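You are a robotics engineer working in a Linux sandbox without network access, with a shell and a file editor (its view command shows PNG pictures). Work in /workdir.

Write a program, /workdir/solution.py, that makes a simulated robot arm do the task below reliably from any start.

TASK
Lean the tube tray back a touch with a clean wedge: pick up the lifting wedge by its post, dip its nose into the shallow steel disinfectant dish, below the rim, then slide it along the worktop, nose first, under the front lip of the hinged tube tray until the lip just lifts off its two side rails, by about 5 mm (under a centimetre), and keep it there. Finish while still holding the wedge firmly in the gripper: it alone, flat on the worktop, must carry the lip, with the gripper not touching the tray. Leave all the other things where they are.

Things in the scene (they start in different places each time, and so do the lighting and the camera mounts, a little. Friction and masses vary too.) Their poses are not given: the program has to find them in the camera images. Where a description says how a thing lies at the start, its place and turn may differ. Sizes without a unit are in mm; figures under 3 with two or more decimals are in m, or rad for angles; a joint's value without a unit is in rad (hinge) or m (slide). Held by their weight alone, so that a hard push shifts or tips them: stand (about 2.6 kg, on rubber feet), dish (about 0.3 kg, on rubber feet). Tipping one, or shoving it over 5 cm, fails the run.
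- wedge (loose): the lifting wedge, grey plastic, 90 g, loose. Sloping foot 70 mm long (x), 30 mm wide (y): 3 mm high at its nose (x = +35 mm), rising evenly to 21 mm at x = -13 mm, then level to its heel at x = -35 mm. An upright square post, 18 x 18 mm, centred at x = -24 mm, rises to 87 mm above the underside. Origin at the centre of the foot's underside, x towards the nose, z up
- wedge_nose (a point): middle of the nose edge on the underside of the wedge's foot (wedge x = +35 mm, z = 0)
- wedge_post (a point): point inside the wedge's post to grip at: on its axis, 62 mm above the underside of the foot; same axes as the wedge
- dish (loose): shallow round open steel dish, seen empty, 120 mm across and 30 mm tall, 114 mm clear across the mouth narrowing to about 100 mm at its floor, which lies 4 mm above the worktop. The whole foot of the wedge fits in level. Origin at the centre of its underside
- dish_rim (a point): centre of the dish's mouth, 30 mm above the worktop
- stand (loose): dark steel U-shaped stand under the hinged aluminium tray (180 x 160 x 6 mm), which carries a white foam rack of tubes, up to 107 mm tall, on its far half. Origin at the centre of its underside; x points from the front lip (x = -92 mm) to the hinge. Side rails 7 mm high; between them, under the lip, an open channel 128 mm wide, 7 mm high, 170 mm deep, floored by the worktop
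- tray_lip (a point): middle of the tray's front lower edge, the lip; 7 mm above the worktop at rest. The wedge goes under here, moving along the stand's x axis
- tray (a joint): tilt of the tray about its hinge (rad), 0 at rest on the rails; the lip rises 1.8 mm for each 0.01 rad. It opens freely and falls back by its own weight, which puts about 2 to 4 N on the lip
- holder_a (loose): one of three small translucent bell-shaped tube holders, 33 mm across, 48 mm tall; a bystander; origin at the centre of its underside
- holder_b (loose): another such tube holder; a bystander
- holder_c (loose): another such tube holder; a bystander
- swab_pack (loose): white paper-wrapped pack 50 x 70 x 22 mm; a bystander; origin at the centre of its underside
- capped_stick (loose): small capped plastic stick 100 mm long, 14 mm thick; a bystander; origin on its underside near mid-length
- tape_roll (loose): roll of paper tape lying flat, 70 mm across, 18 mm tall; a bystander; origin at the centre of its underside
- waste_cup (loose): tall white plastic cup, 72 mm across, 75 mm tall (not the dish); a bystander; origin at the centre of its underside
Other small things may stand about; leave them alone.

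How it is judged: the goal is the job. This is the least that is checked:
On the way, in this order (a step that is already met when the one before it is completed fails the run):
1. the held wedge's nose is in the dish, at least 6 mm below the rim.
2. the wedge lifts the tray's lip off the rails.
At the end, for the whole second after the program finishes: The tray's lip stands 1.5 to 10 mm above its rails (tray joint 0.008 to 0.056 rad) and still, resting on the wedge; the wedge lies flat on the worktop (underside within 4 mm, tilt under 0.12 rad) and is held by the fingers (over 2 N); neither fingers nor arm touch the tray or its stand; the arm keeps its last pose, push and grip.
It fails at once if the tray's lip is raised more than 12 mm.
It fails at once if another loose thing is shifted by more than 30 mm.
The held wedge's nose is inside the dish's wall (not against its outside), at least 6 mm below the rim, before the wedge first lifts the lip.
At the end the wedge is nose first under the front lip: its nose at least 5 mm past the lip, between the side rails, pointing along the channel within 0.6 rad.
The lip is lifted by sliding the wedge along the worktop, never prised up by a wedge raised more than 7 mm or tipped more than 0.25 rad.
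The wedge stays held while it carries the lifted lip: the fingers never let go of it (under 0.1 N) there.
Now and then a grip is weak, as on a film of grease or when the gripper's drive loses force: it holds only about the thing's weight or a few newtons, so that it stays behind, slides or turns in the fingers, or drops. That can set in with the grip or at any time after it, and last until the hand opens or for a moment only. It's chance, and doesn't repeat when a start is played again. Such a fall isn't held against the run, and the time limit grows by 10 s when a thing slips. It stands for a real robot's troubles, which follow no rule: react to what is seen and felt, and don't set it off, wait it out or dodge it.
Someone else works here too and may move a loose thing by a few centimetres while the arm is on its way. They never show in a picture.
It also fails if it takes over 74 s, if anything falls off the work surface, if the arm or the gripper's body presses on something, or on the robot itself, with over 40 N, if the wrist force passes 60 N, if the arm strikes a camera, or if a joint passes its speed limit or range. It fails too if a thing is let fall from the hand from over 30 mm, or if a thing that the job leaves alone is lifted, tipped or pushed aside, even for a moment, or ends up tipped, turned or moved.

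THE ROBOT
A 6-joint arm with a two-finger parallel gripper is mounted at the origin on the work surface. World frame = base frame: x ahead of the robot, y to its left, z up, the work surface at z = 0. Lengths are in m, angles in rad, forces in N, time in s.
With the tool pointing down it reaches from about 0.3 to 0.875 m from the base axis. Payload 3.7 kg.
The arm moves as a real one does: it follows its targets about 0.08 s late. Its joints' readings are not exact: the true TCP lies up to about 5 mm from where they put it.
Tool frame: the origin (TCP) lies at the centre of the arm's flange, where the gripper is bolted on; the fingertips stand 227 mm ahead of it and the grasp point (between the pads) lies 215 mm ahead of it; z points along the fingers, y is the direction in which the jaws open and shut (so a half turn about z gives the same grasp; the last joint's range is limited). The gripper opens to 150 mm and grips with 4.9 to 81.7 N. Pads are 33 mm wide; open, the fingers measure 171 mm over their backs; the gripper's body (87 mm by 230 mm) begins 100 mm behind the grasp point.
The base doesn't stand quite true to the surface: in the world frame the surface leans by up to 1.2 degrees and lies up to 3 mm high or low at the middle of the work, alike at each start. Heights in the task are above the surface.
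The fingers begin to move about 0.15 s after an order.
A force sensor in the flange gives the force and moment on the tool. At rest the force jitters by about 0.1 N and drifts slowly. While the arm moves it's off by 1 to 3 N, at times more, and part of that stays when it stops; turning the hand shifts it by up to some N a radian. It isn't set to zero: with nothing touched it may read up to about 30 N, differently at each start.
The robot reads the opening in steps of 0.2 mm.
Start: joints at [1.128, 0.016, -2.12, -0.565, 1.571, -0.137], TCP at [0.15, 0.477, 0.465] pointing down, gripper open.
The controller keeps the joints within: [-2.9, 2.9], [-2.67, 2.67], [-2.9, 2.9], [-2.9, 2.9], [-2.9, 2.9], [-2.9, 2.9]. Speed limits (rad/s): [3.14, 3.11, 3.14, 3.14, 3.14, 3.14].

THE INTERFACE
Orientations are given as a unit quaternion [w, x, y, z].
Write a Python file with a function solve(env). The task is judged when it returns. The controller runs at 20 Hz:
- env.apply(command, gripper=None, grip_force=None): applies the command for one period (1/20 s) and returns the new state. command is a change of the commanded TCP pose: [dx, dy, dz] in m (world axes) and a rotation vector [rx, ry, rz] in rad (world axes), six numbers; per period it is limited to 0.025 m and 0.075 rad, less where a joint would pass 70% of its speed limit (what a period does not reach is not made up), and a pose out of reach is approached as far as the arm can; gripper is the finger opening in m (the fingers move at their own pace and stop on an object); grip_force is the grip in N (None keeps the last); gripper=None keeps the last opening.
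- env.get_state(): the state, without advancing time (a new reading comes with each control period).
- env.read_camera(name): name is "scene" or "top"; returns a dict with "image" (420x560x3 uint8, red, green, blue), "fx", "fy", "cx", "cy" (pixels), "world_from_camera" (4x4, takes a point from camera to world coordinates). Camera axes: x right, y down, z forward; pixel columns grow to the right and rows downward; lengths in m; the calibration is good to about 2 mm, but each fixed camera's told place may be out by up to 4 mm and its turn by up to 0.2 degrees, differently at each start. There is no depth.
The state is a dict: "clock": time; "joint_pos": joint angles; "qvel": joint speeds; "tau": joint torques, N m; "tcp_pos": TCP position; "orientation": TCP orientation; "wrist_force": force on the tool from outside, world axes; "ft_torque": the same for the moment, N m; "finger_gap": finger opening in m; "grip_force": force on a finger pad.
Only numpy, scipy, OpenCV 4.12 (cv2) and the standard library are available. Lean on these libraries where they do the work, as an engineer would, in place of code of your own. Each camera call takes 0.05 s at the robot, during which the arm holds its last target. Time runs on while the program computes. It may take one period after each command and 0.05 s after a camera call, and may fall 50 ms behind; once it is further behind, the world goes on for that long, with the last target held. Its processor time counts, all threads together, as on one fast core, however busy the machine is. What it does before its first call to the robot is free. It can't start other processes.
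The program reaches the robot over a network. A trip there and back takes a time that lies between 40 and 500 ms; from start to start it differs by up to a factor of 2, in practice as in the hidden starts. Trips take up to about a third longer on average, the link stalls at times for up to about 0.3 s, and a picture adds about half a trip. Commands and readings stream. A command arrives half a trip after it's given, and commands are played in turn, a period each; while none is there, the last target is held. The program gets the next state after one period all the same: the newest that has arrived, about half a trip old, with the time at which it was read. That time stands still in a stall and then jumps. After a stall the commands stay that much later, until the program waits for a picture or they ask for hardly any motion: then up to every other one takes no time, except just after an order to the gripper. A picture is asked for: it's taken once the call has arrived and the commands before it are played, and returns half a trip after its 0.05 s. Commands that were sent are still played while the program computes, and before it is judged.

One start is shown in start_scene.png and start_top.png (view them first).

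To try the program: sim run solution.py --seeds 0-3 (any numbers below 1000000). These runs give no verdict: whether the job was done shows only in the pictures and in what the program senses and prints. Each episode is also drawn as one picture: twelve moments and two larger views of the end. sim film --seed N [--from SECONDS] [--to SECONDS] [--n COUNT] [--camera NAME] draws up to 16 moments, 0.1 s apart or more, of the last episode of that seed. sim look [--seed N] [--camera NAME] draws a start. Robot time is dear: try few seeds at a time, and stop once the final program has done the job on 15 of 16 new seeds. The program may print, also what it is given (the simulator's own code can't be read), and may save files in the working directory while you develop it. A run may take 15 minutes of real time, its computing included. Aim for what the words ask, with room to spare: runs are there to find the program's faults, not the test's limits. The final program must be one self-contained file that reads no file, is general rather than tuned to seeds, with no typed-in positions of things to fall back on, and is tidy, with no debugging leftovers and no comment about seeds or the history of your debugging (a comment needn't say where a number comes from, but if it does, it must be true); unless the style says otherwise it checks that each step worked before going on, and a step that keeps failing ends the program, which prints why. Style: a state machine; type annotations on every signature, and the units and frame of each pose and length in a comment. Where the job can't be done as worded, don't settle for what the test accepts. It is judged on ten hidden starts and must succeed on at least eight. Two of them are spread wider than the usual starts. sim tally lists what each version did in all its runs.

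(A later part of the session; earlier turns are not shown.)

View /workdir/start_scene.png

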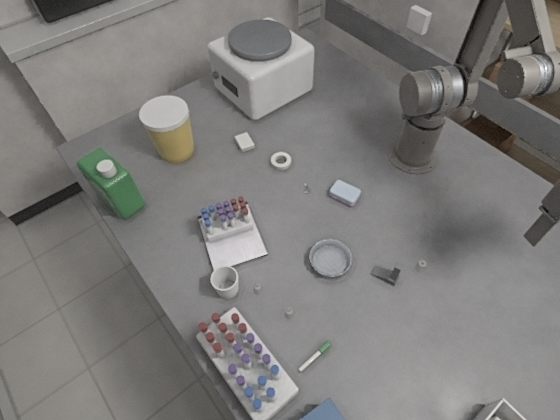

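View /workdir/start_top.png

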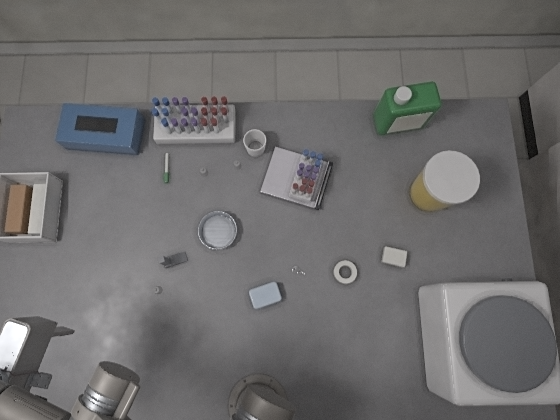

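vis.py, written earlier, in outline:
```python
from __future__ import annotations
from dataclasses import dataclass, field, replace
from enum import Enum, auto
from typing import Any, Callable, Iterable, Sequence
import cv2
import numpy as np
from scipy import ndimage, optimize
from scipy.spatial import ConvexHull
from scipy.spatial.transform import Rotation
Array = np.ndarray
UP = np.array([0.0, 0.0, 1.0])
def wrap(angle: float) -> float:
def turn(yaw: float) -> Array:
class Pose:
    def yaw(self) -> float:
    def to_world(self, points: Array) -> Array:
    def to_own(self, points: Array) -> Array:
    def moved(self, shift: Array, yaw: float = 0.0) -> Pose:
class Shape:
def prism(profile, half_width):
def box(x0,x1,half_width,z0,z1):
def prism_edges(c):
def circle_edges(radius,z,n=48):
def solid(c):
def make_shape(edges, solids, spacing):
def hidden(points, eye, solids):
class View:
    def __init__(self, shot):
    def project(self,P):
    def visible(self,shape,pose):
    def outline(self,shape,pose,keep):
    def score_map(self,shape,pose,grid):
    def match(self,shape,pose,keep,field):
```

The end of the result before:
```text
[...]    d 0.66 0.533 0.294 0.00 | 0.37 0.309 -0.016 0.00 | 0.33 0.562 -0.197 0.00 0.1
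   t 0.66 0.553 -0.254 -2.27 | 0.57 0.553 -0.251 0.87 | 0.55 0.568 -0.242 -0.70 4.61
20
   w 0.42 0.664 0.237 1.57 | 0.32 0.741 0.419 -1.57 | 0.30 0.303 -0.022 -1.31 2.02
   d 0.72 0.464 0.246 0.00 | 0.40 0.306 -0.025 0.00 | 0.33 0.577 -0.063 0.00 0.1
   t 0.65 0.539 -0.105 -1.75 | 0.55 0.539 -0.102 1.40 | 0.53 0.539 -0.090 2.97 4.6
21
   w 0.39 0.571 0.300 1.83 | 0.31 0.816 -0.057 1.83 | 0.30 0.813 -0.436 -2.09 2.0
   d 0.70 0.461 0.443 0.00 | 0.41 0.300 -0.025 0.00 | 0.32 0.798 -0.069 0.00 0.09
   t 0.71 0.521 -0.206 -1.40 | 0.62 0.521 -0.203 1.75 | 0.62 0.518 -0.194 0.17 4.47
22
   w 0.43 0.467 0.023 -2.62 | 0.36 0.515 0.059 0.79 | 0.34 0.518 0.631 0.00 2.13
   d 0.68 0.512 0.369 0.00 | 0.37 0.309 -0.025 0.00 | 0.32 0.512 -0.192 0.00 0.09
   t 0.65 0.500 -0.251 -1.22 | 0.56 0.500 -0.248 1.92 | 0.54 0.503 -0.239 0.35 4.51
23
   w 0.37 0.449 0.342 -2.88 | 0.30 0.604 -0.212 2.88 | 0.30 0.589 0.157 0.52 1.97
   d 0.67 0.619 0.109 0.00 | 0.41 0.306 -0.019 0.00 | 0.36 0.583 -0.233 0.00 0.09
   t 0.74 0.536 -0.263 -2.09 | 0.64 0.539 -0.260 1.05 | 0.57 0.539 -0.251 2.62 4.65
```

```bash
cd /workdir; cat >> vis.py <<'E'

def refine(views, shape, pose, keeps=None):
    """shared yaw, own shift per view"""
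    keeps=keeps or [v.visible(shape,pose) for v in views]
    def poses(p): return [pose.moved(np.array([p[1+2*i],p[2+2*i],0])*.001,p[0]*.001/np.abs(shape.points[:,0]).max()) for i in range(len(views))]
    p=np.zeros(1+2*len(views))
    for f,step in (('coarse',3),('fine',1)):
        cost=lambda p:-sum(v.match(shape,q,k,getattr(v,f)) for v,q,k in zip(views,poses(p),keeps))
        p=optimize.minimize(cost,p,method='Nelder-Mead',options=dict(initial_simplex=np.vstack([p,p+step*np.eye(len(p))]),xatol=.15,fatol=1)).x
    Q=poses(p)
    return [v.match(shape,q,k,v.coarse) for v,q,k in zip(views,Q,keeps)],Q

def triangulate(views,poses,h):
    A=np.zeros((3,3));b=np.zeros(3)
    for v,p in zip(views,poses):
        P=p.position+h*UP;d=P-v.camera.position;d/=np.linalg.norm(d);M=np.eye(3)-np.outer(d,d);A+=M;b+=M@P
    return np.linalg.solve(A,b)-h*UP

def cues(v):
    im=cv2.GaussianBlur(v.image,(0,0),.8).astype(np.float32)
    bg=cv2.medianBlur(v.image,51).astype(np.float32)+1
    r=im/bg; level=r.mean(2); col=(r.max(2)-r.min(2))/level
    v.dark=np.clip((1-level-.04)/.1,0,1).astype(np.float32)
    v.other=((level>1.15)|(col>.2)).astype(np.float32)
    v.caps=((r[...,0]+r[...,2]-2*r[...,1]>.25*level)).astype(np.float32)

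def peaks(views,f,z,sigma,n,comb=np.min):
    grid=np.stack([*np.meshgrid(np.arange(.2,.92,.004),np.arange(-.6,.66,.004))],-1);grid=np.dstack([grid,np.full(grid.shape[:2],z)])
    m=comb([cv2.GaussianBlur(cv2.remap(f(v),v.project(grid).astype(np.float32),None,cv2.INTER_LINEAR),(0,0),sigma/.004) for v in views],axis=0)
    i=np.argwhere((m==ndimage.maximum_filter(m,15))&(m>.02));i=i[np.argsort(-m[tuple(i.T)])][:n]
    return [(m[tuple(j)],grid[tuple(j)]*[1,1,0]) for j in i]
E
cat > t2.py <<'E'
from vis import *
import pickle,glob,time
np.set_printoptions(precision=3,suppress=True)
fs=sorted(glob.glob('data/c_*.pkl'));tiles={'w':[],'d':[],'t':[]};Z=[];res=[]
for k,f in enumerate(fs):
    d=pickle.load(open(f,'rb'));t=time.process_time();V=[View(d[n][0]) for n in('top','scene')]
    for v in V:cues(v)
    R=[turn(a) for a in np.arange(36)*2*np.pi/36]
    cw=peaks(V,lambda v:v.dark-2*cv2.blur(v.other,(15,15)),.015,.012,8)
    ct=peaks(V,lambda v:v.caps,.1,.025,3)
    cd=[(0,np.array([x,y,0])) for x in np.arange(.33,.8,.14) for y in np.arange(-.4,.6,.14)]
    print(k,round(time.process_time()-t,2));res.append({})
    for name,sh,C,half,rots,h,w in(('w',WEDGE,cw,.03,R,.025,50),('d',DISH,cd,.072,R[:1],.022,70),('t',TRAY,ct,.075,R,.012,110)):
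        t=time.process_time()
        c=[(s,p,j,m) for j,(m,P) in enumerate(C) for s,p in scan(V,sh,P,half,rots)]
        c.sort(key=lambda a:-a[0]);o=[]
        for s,p,j,m in c:
            if all(np.linalg.norm(p.position-q[1].position)>.02 or abs(wrap(p.yaw-q[1].yaw))>.4 for q in o):o.append((s,p,j,m))
            if len(o)==(3 if name=='w' else 1):break
        o=sorted([(*refine(V,sh,p),j,m) for s,p,j,m in o],key=lambda a:-sum(a[0]))
        s,Q,j,m=o[0];P=triangulate(V,Q,h);Z.append([*P,'wdt'.index(name)]);res[-1][name]=Q
        print('  ',name,np.array(s),j,round(float(m),2),P,round(Q[0].yaw,2),(Q[0].position-Q[1].position)[:2]*1000,[round(np.mean(a[0]),2) for a in o[1:]],round(time.process_time()-t,2))
        for v,q in zip(V,Q):
            u=np.rint(v.project(q.position+h*UP));z=220/w
            im=cv2.resize(cv2.getRectSubPix(v.image,(w,w),(u[0]+.5,u[1]+.5))[...,::-1],None,fx=z,fy=z,interpolation=cv2.INTER_CUBIC)
            for a in v.outline(sh,q,v.visible(sh,q))[0]:
                a=(a-u-.5+w/2)*z;cv2.circle(im,(int(a[0]),int(a[1])),0,(0,255,255),-1)
            tiles[name].append(im)
for n,t in tiles.items():cv2.imwrite(f'o_{n}.png',np.vstack([np.hstack(t[i*8:i*8+8]) for i in range(6)]))
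Z=np.array(Z);A=np.column_stack([np.ones(len(Z)),Z[:,0]-.55,Z[:,1]]);c=np.linalg.lstsq(A,Z[:,2],rcond=None)[0];print(c*1000,[((Z[:,2]-A@c)[Z[:,3]==i].mean()*1000,(Z[:,2]-A@c)[Z[:,3]==i].std()*1000) for i in range(3)])
pickle.dump(res,open('res.pkl','wb'))
E
OMP_NUM_THREADS=1 python3 t2.py
```

View /workdir/o_w.png

View /workdir/o_t.png

```text
0 0.12
   w [0.458 0.427] 1 0.94 [0.615 0.273 0.008] -2.42 [ 7.077 -0.341] [np.float64(0.31), np.float64(0.28)] 0.5
   d [0.644 0.651] 12 0.0 [0.491 0.171 0.005] -0.08 [ 5.63  -0.923] [] 0.12
   t [0.842 0.821] 0 0.25 [ 0.503 -0.333  0.015] -2.19 [12.314  3.993] [] 0.42
1 0.11
   w [0.403 0.439] 2 0.85 [ 0.569  0.403 -0.005] 2.8 [-4.741  1.581] [np.float64(0.28), np.float64(0.26)] 0.5
   d [0.649 0.693] 19 0.0 [ 0.583  0.081 -0.   ] 0.04 [ 4.939 -7.191] [] 0.12
   t [0.464 0.16 ] 1 0.21 [ 0.895 -0.443  0.019] -1.41 [14.619  5.869] [] 0.45
2 0.1
   w [0.39  0.402] 1 0.9 [ 0.544  0.355 -0.01 ] 0.23 [-2.957 -9.044] [np.float64(0.34), np.float64(0.33)] 0.61
   d [0.68  0.726] 20 0.0 [0.629 0.142 0.005] 0.02 [1.344 4.947] [] 0.11
   t [0.749 0.772] 2 0.2 [ 0.559 -0.156 -0.002] -1.82 [  7.389 -12.598] [] 0.43
3 0.09
   w [0.471 0.42 ] 0 0.94 [ 0.524  0.331 -0.002] 1.92 [ 3.247 -7.771] [np.float64(0.35), np.float64(0.29)] 0.5
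   d [0.775 0.66 ] 12 0.0 [0.518 0.102 0.008] -0.04 [5.022 2.687] [] 0.11
   t [0.476 0.351] 2 0.19 [ 0.871 -0.537 -0.045] -1.94 [-12.427 -37.456] [] 0.4
4 0.09
   w [0.297 0.558] 2 0.83 [ 0.348  0.258 -0.005] 1.77 [-5.953  2.689] [np.float64(0.33), np.float64(0.23)] 0.5
   d [0.766 0.657] 14 0.0 [ 0.405  0.437 -0.006] 0.01 [-3.498 -2.044] [] 0.12
   t [0.769 0.797] 2 0.18 [ 0.558 -0.081  0.002] -1.51 [ 2.49  -0.392] [] 0.43
5 0.09
   w [0.412 0.549] 0 0.97 [ 0.534  0.416 -0.009] 1.48 [-3.06  -6.948] [np.float64(0.29), np.float64(0.28)] 0.47
   d [0.65  0.771] 20 0.0 [0.663 0.138 0.006] -0.01 [ 7.953 -2.608] [] 0.11
   t [0.852 0.786] 1 0.24 [ 0.538 -0.242 -0.001] -2.07 [ 0.758 -1.849] [] 0.43
6 0.1
   w [0.345 0.609] 1 0.94 [ 0.581  0.048 -0.015] -0.74 [-12.686  -1.702] [np.float64(0.32), np.float64(0.29)] 0.49
   d [0.62  0.726] 14 0.0 [ 0.489  0.417 -0.007] -0.05 [  1.945 -12.01 ] [] 0.12
   t [0.22  0.503] 0 0.35 [ 0.914 -0.467  0.   ] 0.01 [ 8.771 -9.671] [] 0.41
7 0.09
   w [0.301 0.533] 0 0.97 [ 0.421  0.316 -0.01 ] 0.72 [-4.75  -5.577] [np.float64(0.29), np.float64(0.26)] 0.48
   d [0.67  0.738] 20 0.0 [ 0.652  0.211 -0.014] 0.04 [-5.614 -8.225] [] 0.12
   t [0.829 0.759] 0 0.25 [ 0.618 -0.25  -0.017] -2.0 [ -6.469 -12.708] [] 0.44
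8 0.1
   w [0.43  0.342] 2 0.87 [0.584 0.135 0.001] -3.06 [ 4.677 -5.121] [np.float64(0.3), np.float64(0.3)] 0.53
   d [0.669 0.762] 14 0.0 [0.532 0.393 0.001] 0.06 [ 3.812 -4.417] [] 0.12
   t [0.802 0.791] 1 0.19 [ 0.526 -0.169  0.007] -1.67 [10.03  -3.912] [] 0.44
9 0.1
   w [0.33  0.221] 5 0.85 [ 0.344 -0.434 -0.01 ] -3.07 [ -1.535 -13.678] [np.float64(0.25), np.float64(0.24)] 0.46
   d [0.722 0.752] 13 0.0 [0.533 0.299 0.014] 0.1 [ 4.268 12.176] [] 0.12
   t [0.509 0.382] 0 0.26 [ 0.9   -0.458  0.006] -1.21 [ 7.716 -2.093] [] 0.47
10 0.09
   w [0.504 0.447] 0 0.96 [ 0.448  0.326 -0.005] -2.01 [-1.528 -4.847] [np.float64(0.31), np.float64(0.29)] 0.5
   d [0.777 0.68 ] 20 0.0 [ 0.613  0.204 -0.005] 0.01 [-1.995 -3.911] [] 0.12
   t [0.798 0.805] 2 0.14 [ 0.599 -0.137  0.002] -1.96 [ 3.424 -2.094] [] 0.41
11 0.09
   w [0.439 0.618] 1 0.96 [ 0.595  0.175 -0.011] -0.97 [-7.824 -2.646] [np.float64(0.3), np.float64(0.28)] 0.46
   d [0.638 0.778] 21 0.0 [ 0.594  0.315 -0.008] -0.09 [-4.727 -2.814] [] 0.12
   t [0.705 0.818] 1 0.29 [ 0.411 -0.324  0.004] -1.9 [0.602 4.829] [] 0.42
12 0.09
   w [0.505 0.607] 0 0.93 [ 0.515  0.387 -0.002] -1.3 [-0.314 -1.781] [np.float64(0.56), np.float64(0.41)] 0.5
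   d [0.645 0.729] 19 0.0 [0.584 0.079 0.001] 0.05 [ 2.762 -2.562] [] 0.11
   t [0.75  0.758] 2 0.17 [ 0.508 -0.163 -0.   ] -1.81 [ 5.881 -8.17 ] [] 0.43
13 0.09
   w [0.469 0.416] 5 0.95 [ 0.472  0.468 -0.007] -1.91 [-4.591 -1.869] [np.float64(0.3), np.float64(0.26)] 0.47
   d [0.722 0.698] 12 0.0 [ 0.499  0.192 -0.006] 0.04 [-4.392 -0.893] [] 0.11
   t [0.852 0.817] 0 0.21 [ 0.518 -0.222  0.004] -1.55 [1.621 3.193] [] 0.46
14 0.09
   w [0.506 0.529] 3 0.95 [ 0.438  0.102 -0.006] 2.39 [-4.028 -1.83 ] [np.float64(0.3), np.float64(0.24)] 0.46
   d [0.749 0.668] 21 0.0 [ 0.621  0.323 -0.013] 0.04 [-7.915 -4.746] [] 0.11
   t [0.687 0.763] 0 0.24 [ 0.595 -0.101 -0.009] -0.81 [  0.701 -12.024] [] 0.39
15 0.09
   w [0.509 0.524] 1 0.92 [ 0.501  0.207 -0.011] -1.28 [-11.33    2.309] [np.float64(0.31), np.float64(0.25)] 0.49
   d [0.619 0.708] 21 0.0 [ 0.636  0.293 -0.005] -0.04 [-4.076 -0.633] [] 0.11
   t [0.78  0.825] 2 0.17 [ 0.488 -0.3   -0.002] -2.22 [-6.604  6.043] [] 0.43
16 0.09
   w [0.344 0.433] 4 0.94 [ 0.628  0.156 -0.005] -2.72 [-4.814 -0.015] [np.float64(0.3), np.float64(0.28)] 0.48
   d [0.753 0.75 ] 21 0.0 [ 0.613  0.348 -0.01 ] 0.09 [-6.119 -3.1  ] [] 0.12
   t [0.545 0.322] 1 0.12 [ 0.867  0.16  -0.004] -1.57 [-4.348  0.923] [] 0.46
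17 0.1
   w [0.36  0.341] 3 0.8 [ 0.509  0.228 -0.004] -2.27 [-2.3   -2.427] [np.float64(0.26), np.float64(0.24)] 0.52
   d [0.615 0.711] 21 0.0 [ 0.576  0.37  -0.015] 0.09 [ -1.977 -16.599] [] 0.13
   t [0.867 0.756] 2 0.25 [ 0.511 -0.229 -0.   ] -2.15 [ 1.157 -2.095] [] 0.42
18 0.09
   w [0.37  0.539] 3 0.91 [ 0.428  0.328 -0.018] 0.06 [ -9.224 -10.966] [np.float64(0.26), np.float64(0.25)] 0.53
   d [0.677 0.734] 11 0.0 [ 0.46   0.069 -0.002] -0.08 [-4.827  3.773] [] 0.13
   t [0.833 0.846] 0 0.21 [ 0.551 -0.184  0.001] -1.63 [ 1.145 -0.085] [] 0.46
19 0.09
   w [0.399 0.471] 4 0.88 [ 0.555  0.162 -0.002] -1.51 [-0.119 -2.323] [np.float64(0.31), np.float64(0.31)] 0.48
   d [0.687 0.713] 13 0.0 [ 0.533  0.294 -0.003] 0.06 [-11.164  11.3  ] [] 0.11
   t [0.822 0.856] 0 0.28 [ 0.553 -0.253  0.009] -2.34 [5.954 3.576] [] 0.43
20 0.09
   w [0.47  0.493] 0 0.96 [0.664 0.242 0.   ] 1.53 [ 0.313 -0.003] [np.float64(0.32), np.float64(0.32)] 0.48
   d [0.754 0.742] 13 0.0 [ 0.464  0.25  -0.007] 0.02 [-7.225  1.689] [] 0.11
   t [0.786 0.718] 2 0.04 [ 0.543 -0.104  0.014] -1.67 [8.83  5.118] [] 0.4
21 0.09
   w [0.436 0.469] 0 0.95 [ 0.573  0.3   -0.006] 1.85 [ 0.663 -8.513] [np.float64(0.28), np.float64(0.27)] 0.49
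   d [0.717 0.725] 14 0.0 [ 0.461  0.444 -0.007] -0.03 [-2.588 -5.328] [] 0.11
   t [0.868 0.799] 2 0.32 [ 0.52  -0.208  0.005] -1.36 [ 6.743 -2.75 ] [] 0.39
22 0.09
   w [0.511 0.469] 5 0.84 [ 0.471  0.021 -0.001] -2.53 [-0.355 -1.079] [np.float64(0.37), np.float64(0.27)] 0.45
   d [0.706 0.757] 13 0.0 [0.512 0.373 0.015] 0.02 [ 5.907 10.333] [] 0.12
   t [0.839 0.853] 2 0.08 [ 0.498 -0.251  0.004] -1.31 [2.584 1.088] [] 0.43
23 0.09
   w [0.453 0.427] 3 0.94 [ 0.452  0.342 -0.006] -2.9 [ 0.339 -7.924] [np.float64(0.31), np.float64(0.29)] 0.46
   d [0.729 0.714] 20 0.0 [ 0.617  0.102 -0.006] 0.04 [ 0.219 -7.836] [] 0.12
   t [0.894 0.796] 2 0.1 [ 0.535 -0.264  0.002] -2.05 [ 5.242 -4.956] [] 0.42
[-1.961 -8.007 -7.228] [(np.float64(-2.5144634709432747), np.float64(5.883985851660904)), (np.float64(1.2976999167538328), np.float64(7.69231258385767)), (np.float64(1.2167635541894437), np.float64(11.933086464837299))]
```

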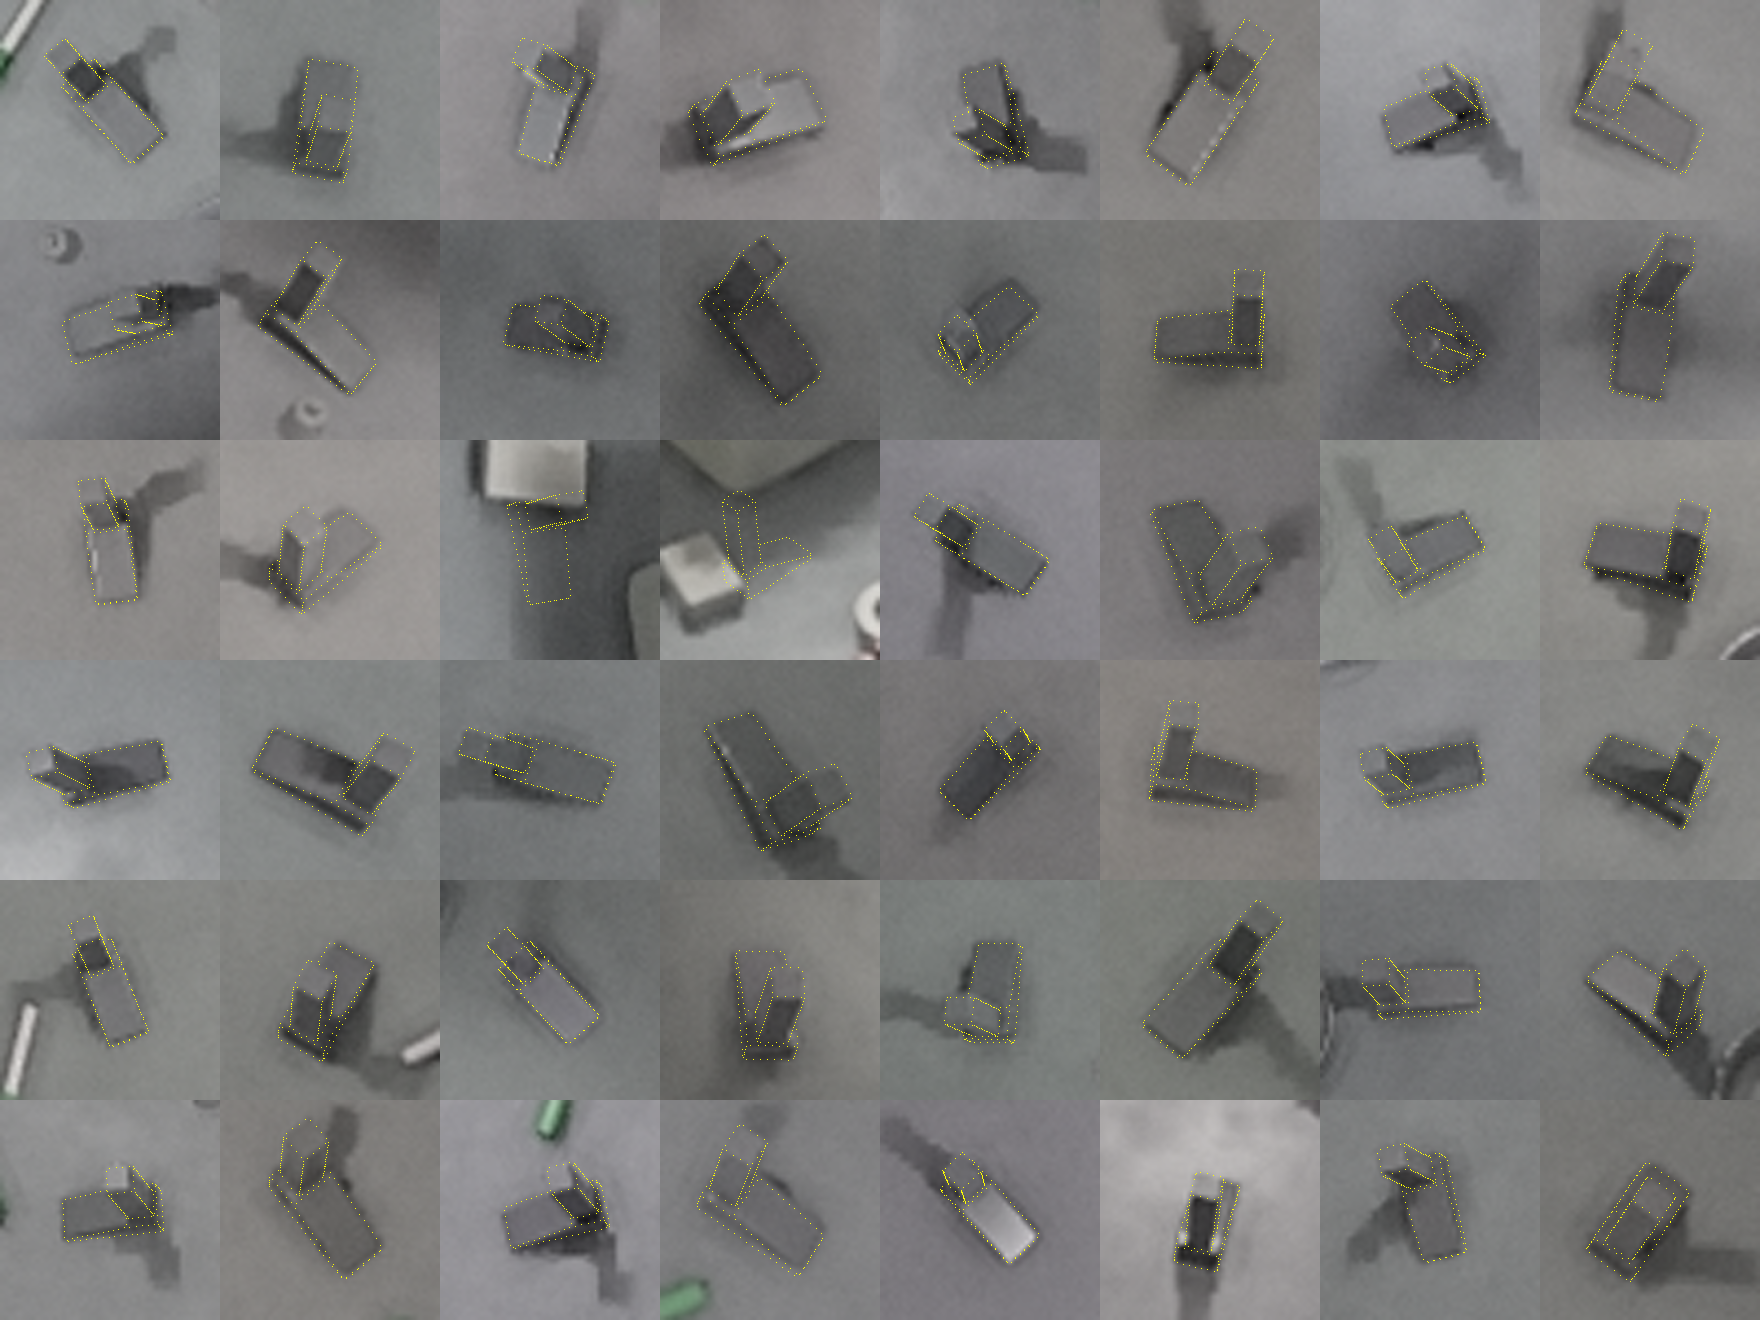

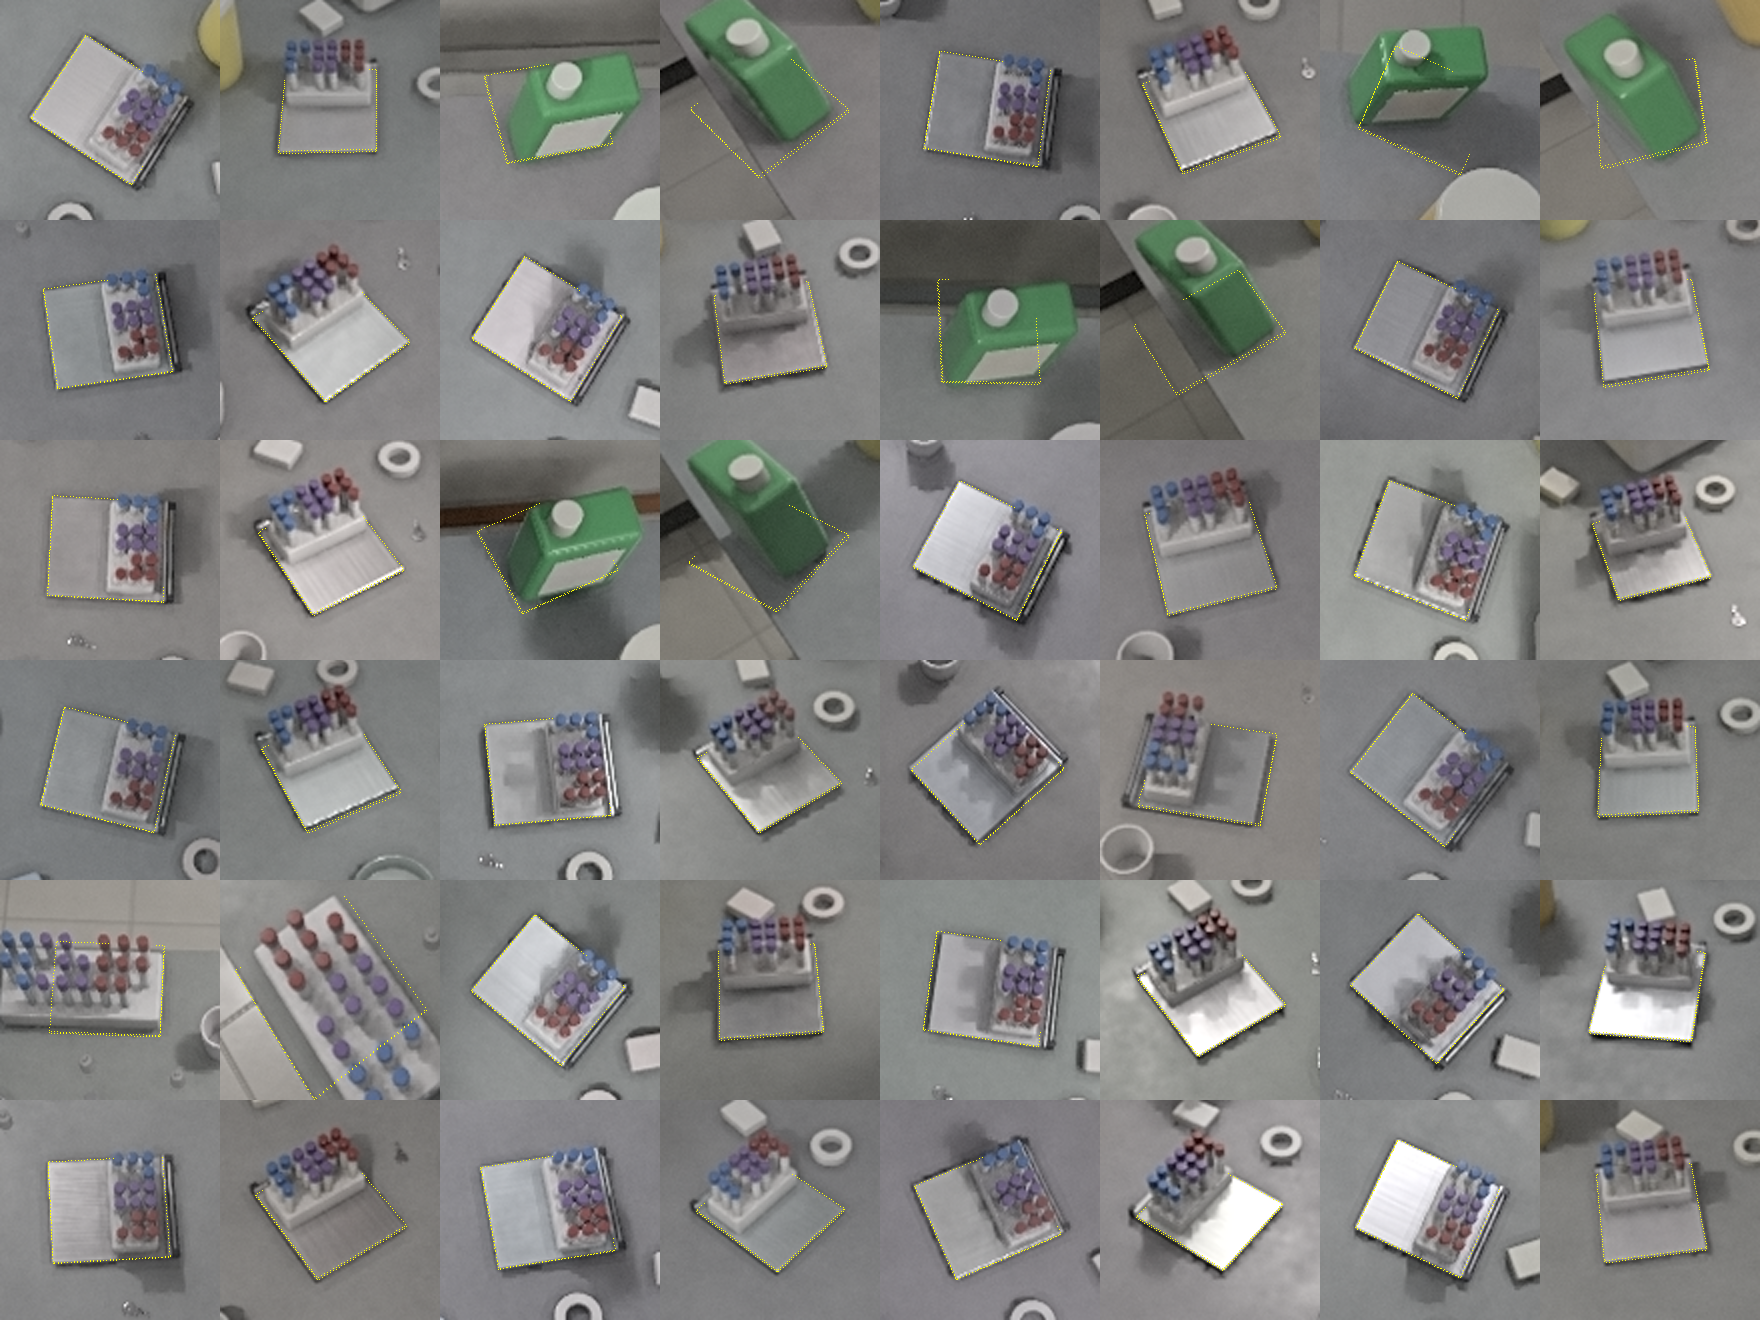

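```bash
cd /workdir; cat > t3.py <<'E'
from vis import *
import pickle,glob,time
fs=sorted(glob.glob('data/c_*.pkl'));res=pickle.load(open('res.pkl','rb'));T=[]
for k in (0,1,6,9,10,17,19,22):
    d=pickle.load(open(fs[k],'rb'));V=[View(d[n][0]) for n in('top','scene')]
    for v,q in zip(V,res[k]['d']):
        w=64;u=np.rint(v.project(q.position+.02*UP));z=420/w
        im=cv2.resize(cv2.getRectSubPix(v.image,(w,w),(u[0]+.5,u[1]+.5))[...,::-1],None,fx=z,fy=z,interpolation=cv2.INTER_CUBIC)
        for a in v.outline(DISH,q,v.visible(DISH,q))[0]:
            a=(a-u-.5+w/2)*z;cv2.circle(im,(int(a[0]),int(a[1])),1,(0,255,255),-1)
        T.append(im)
cv2.imwrite('o_d.png',np.vstack([np.hstack(T[i*4:i*4+4]) for i in range(4)]))
E
python3 t3.py
```

View /workdir/o_d.png

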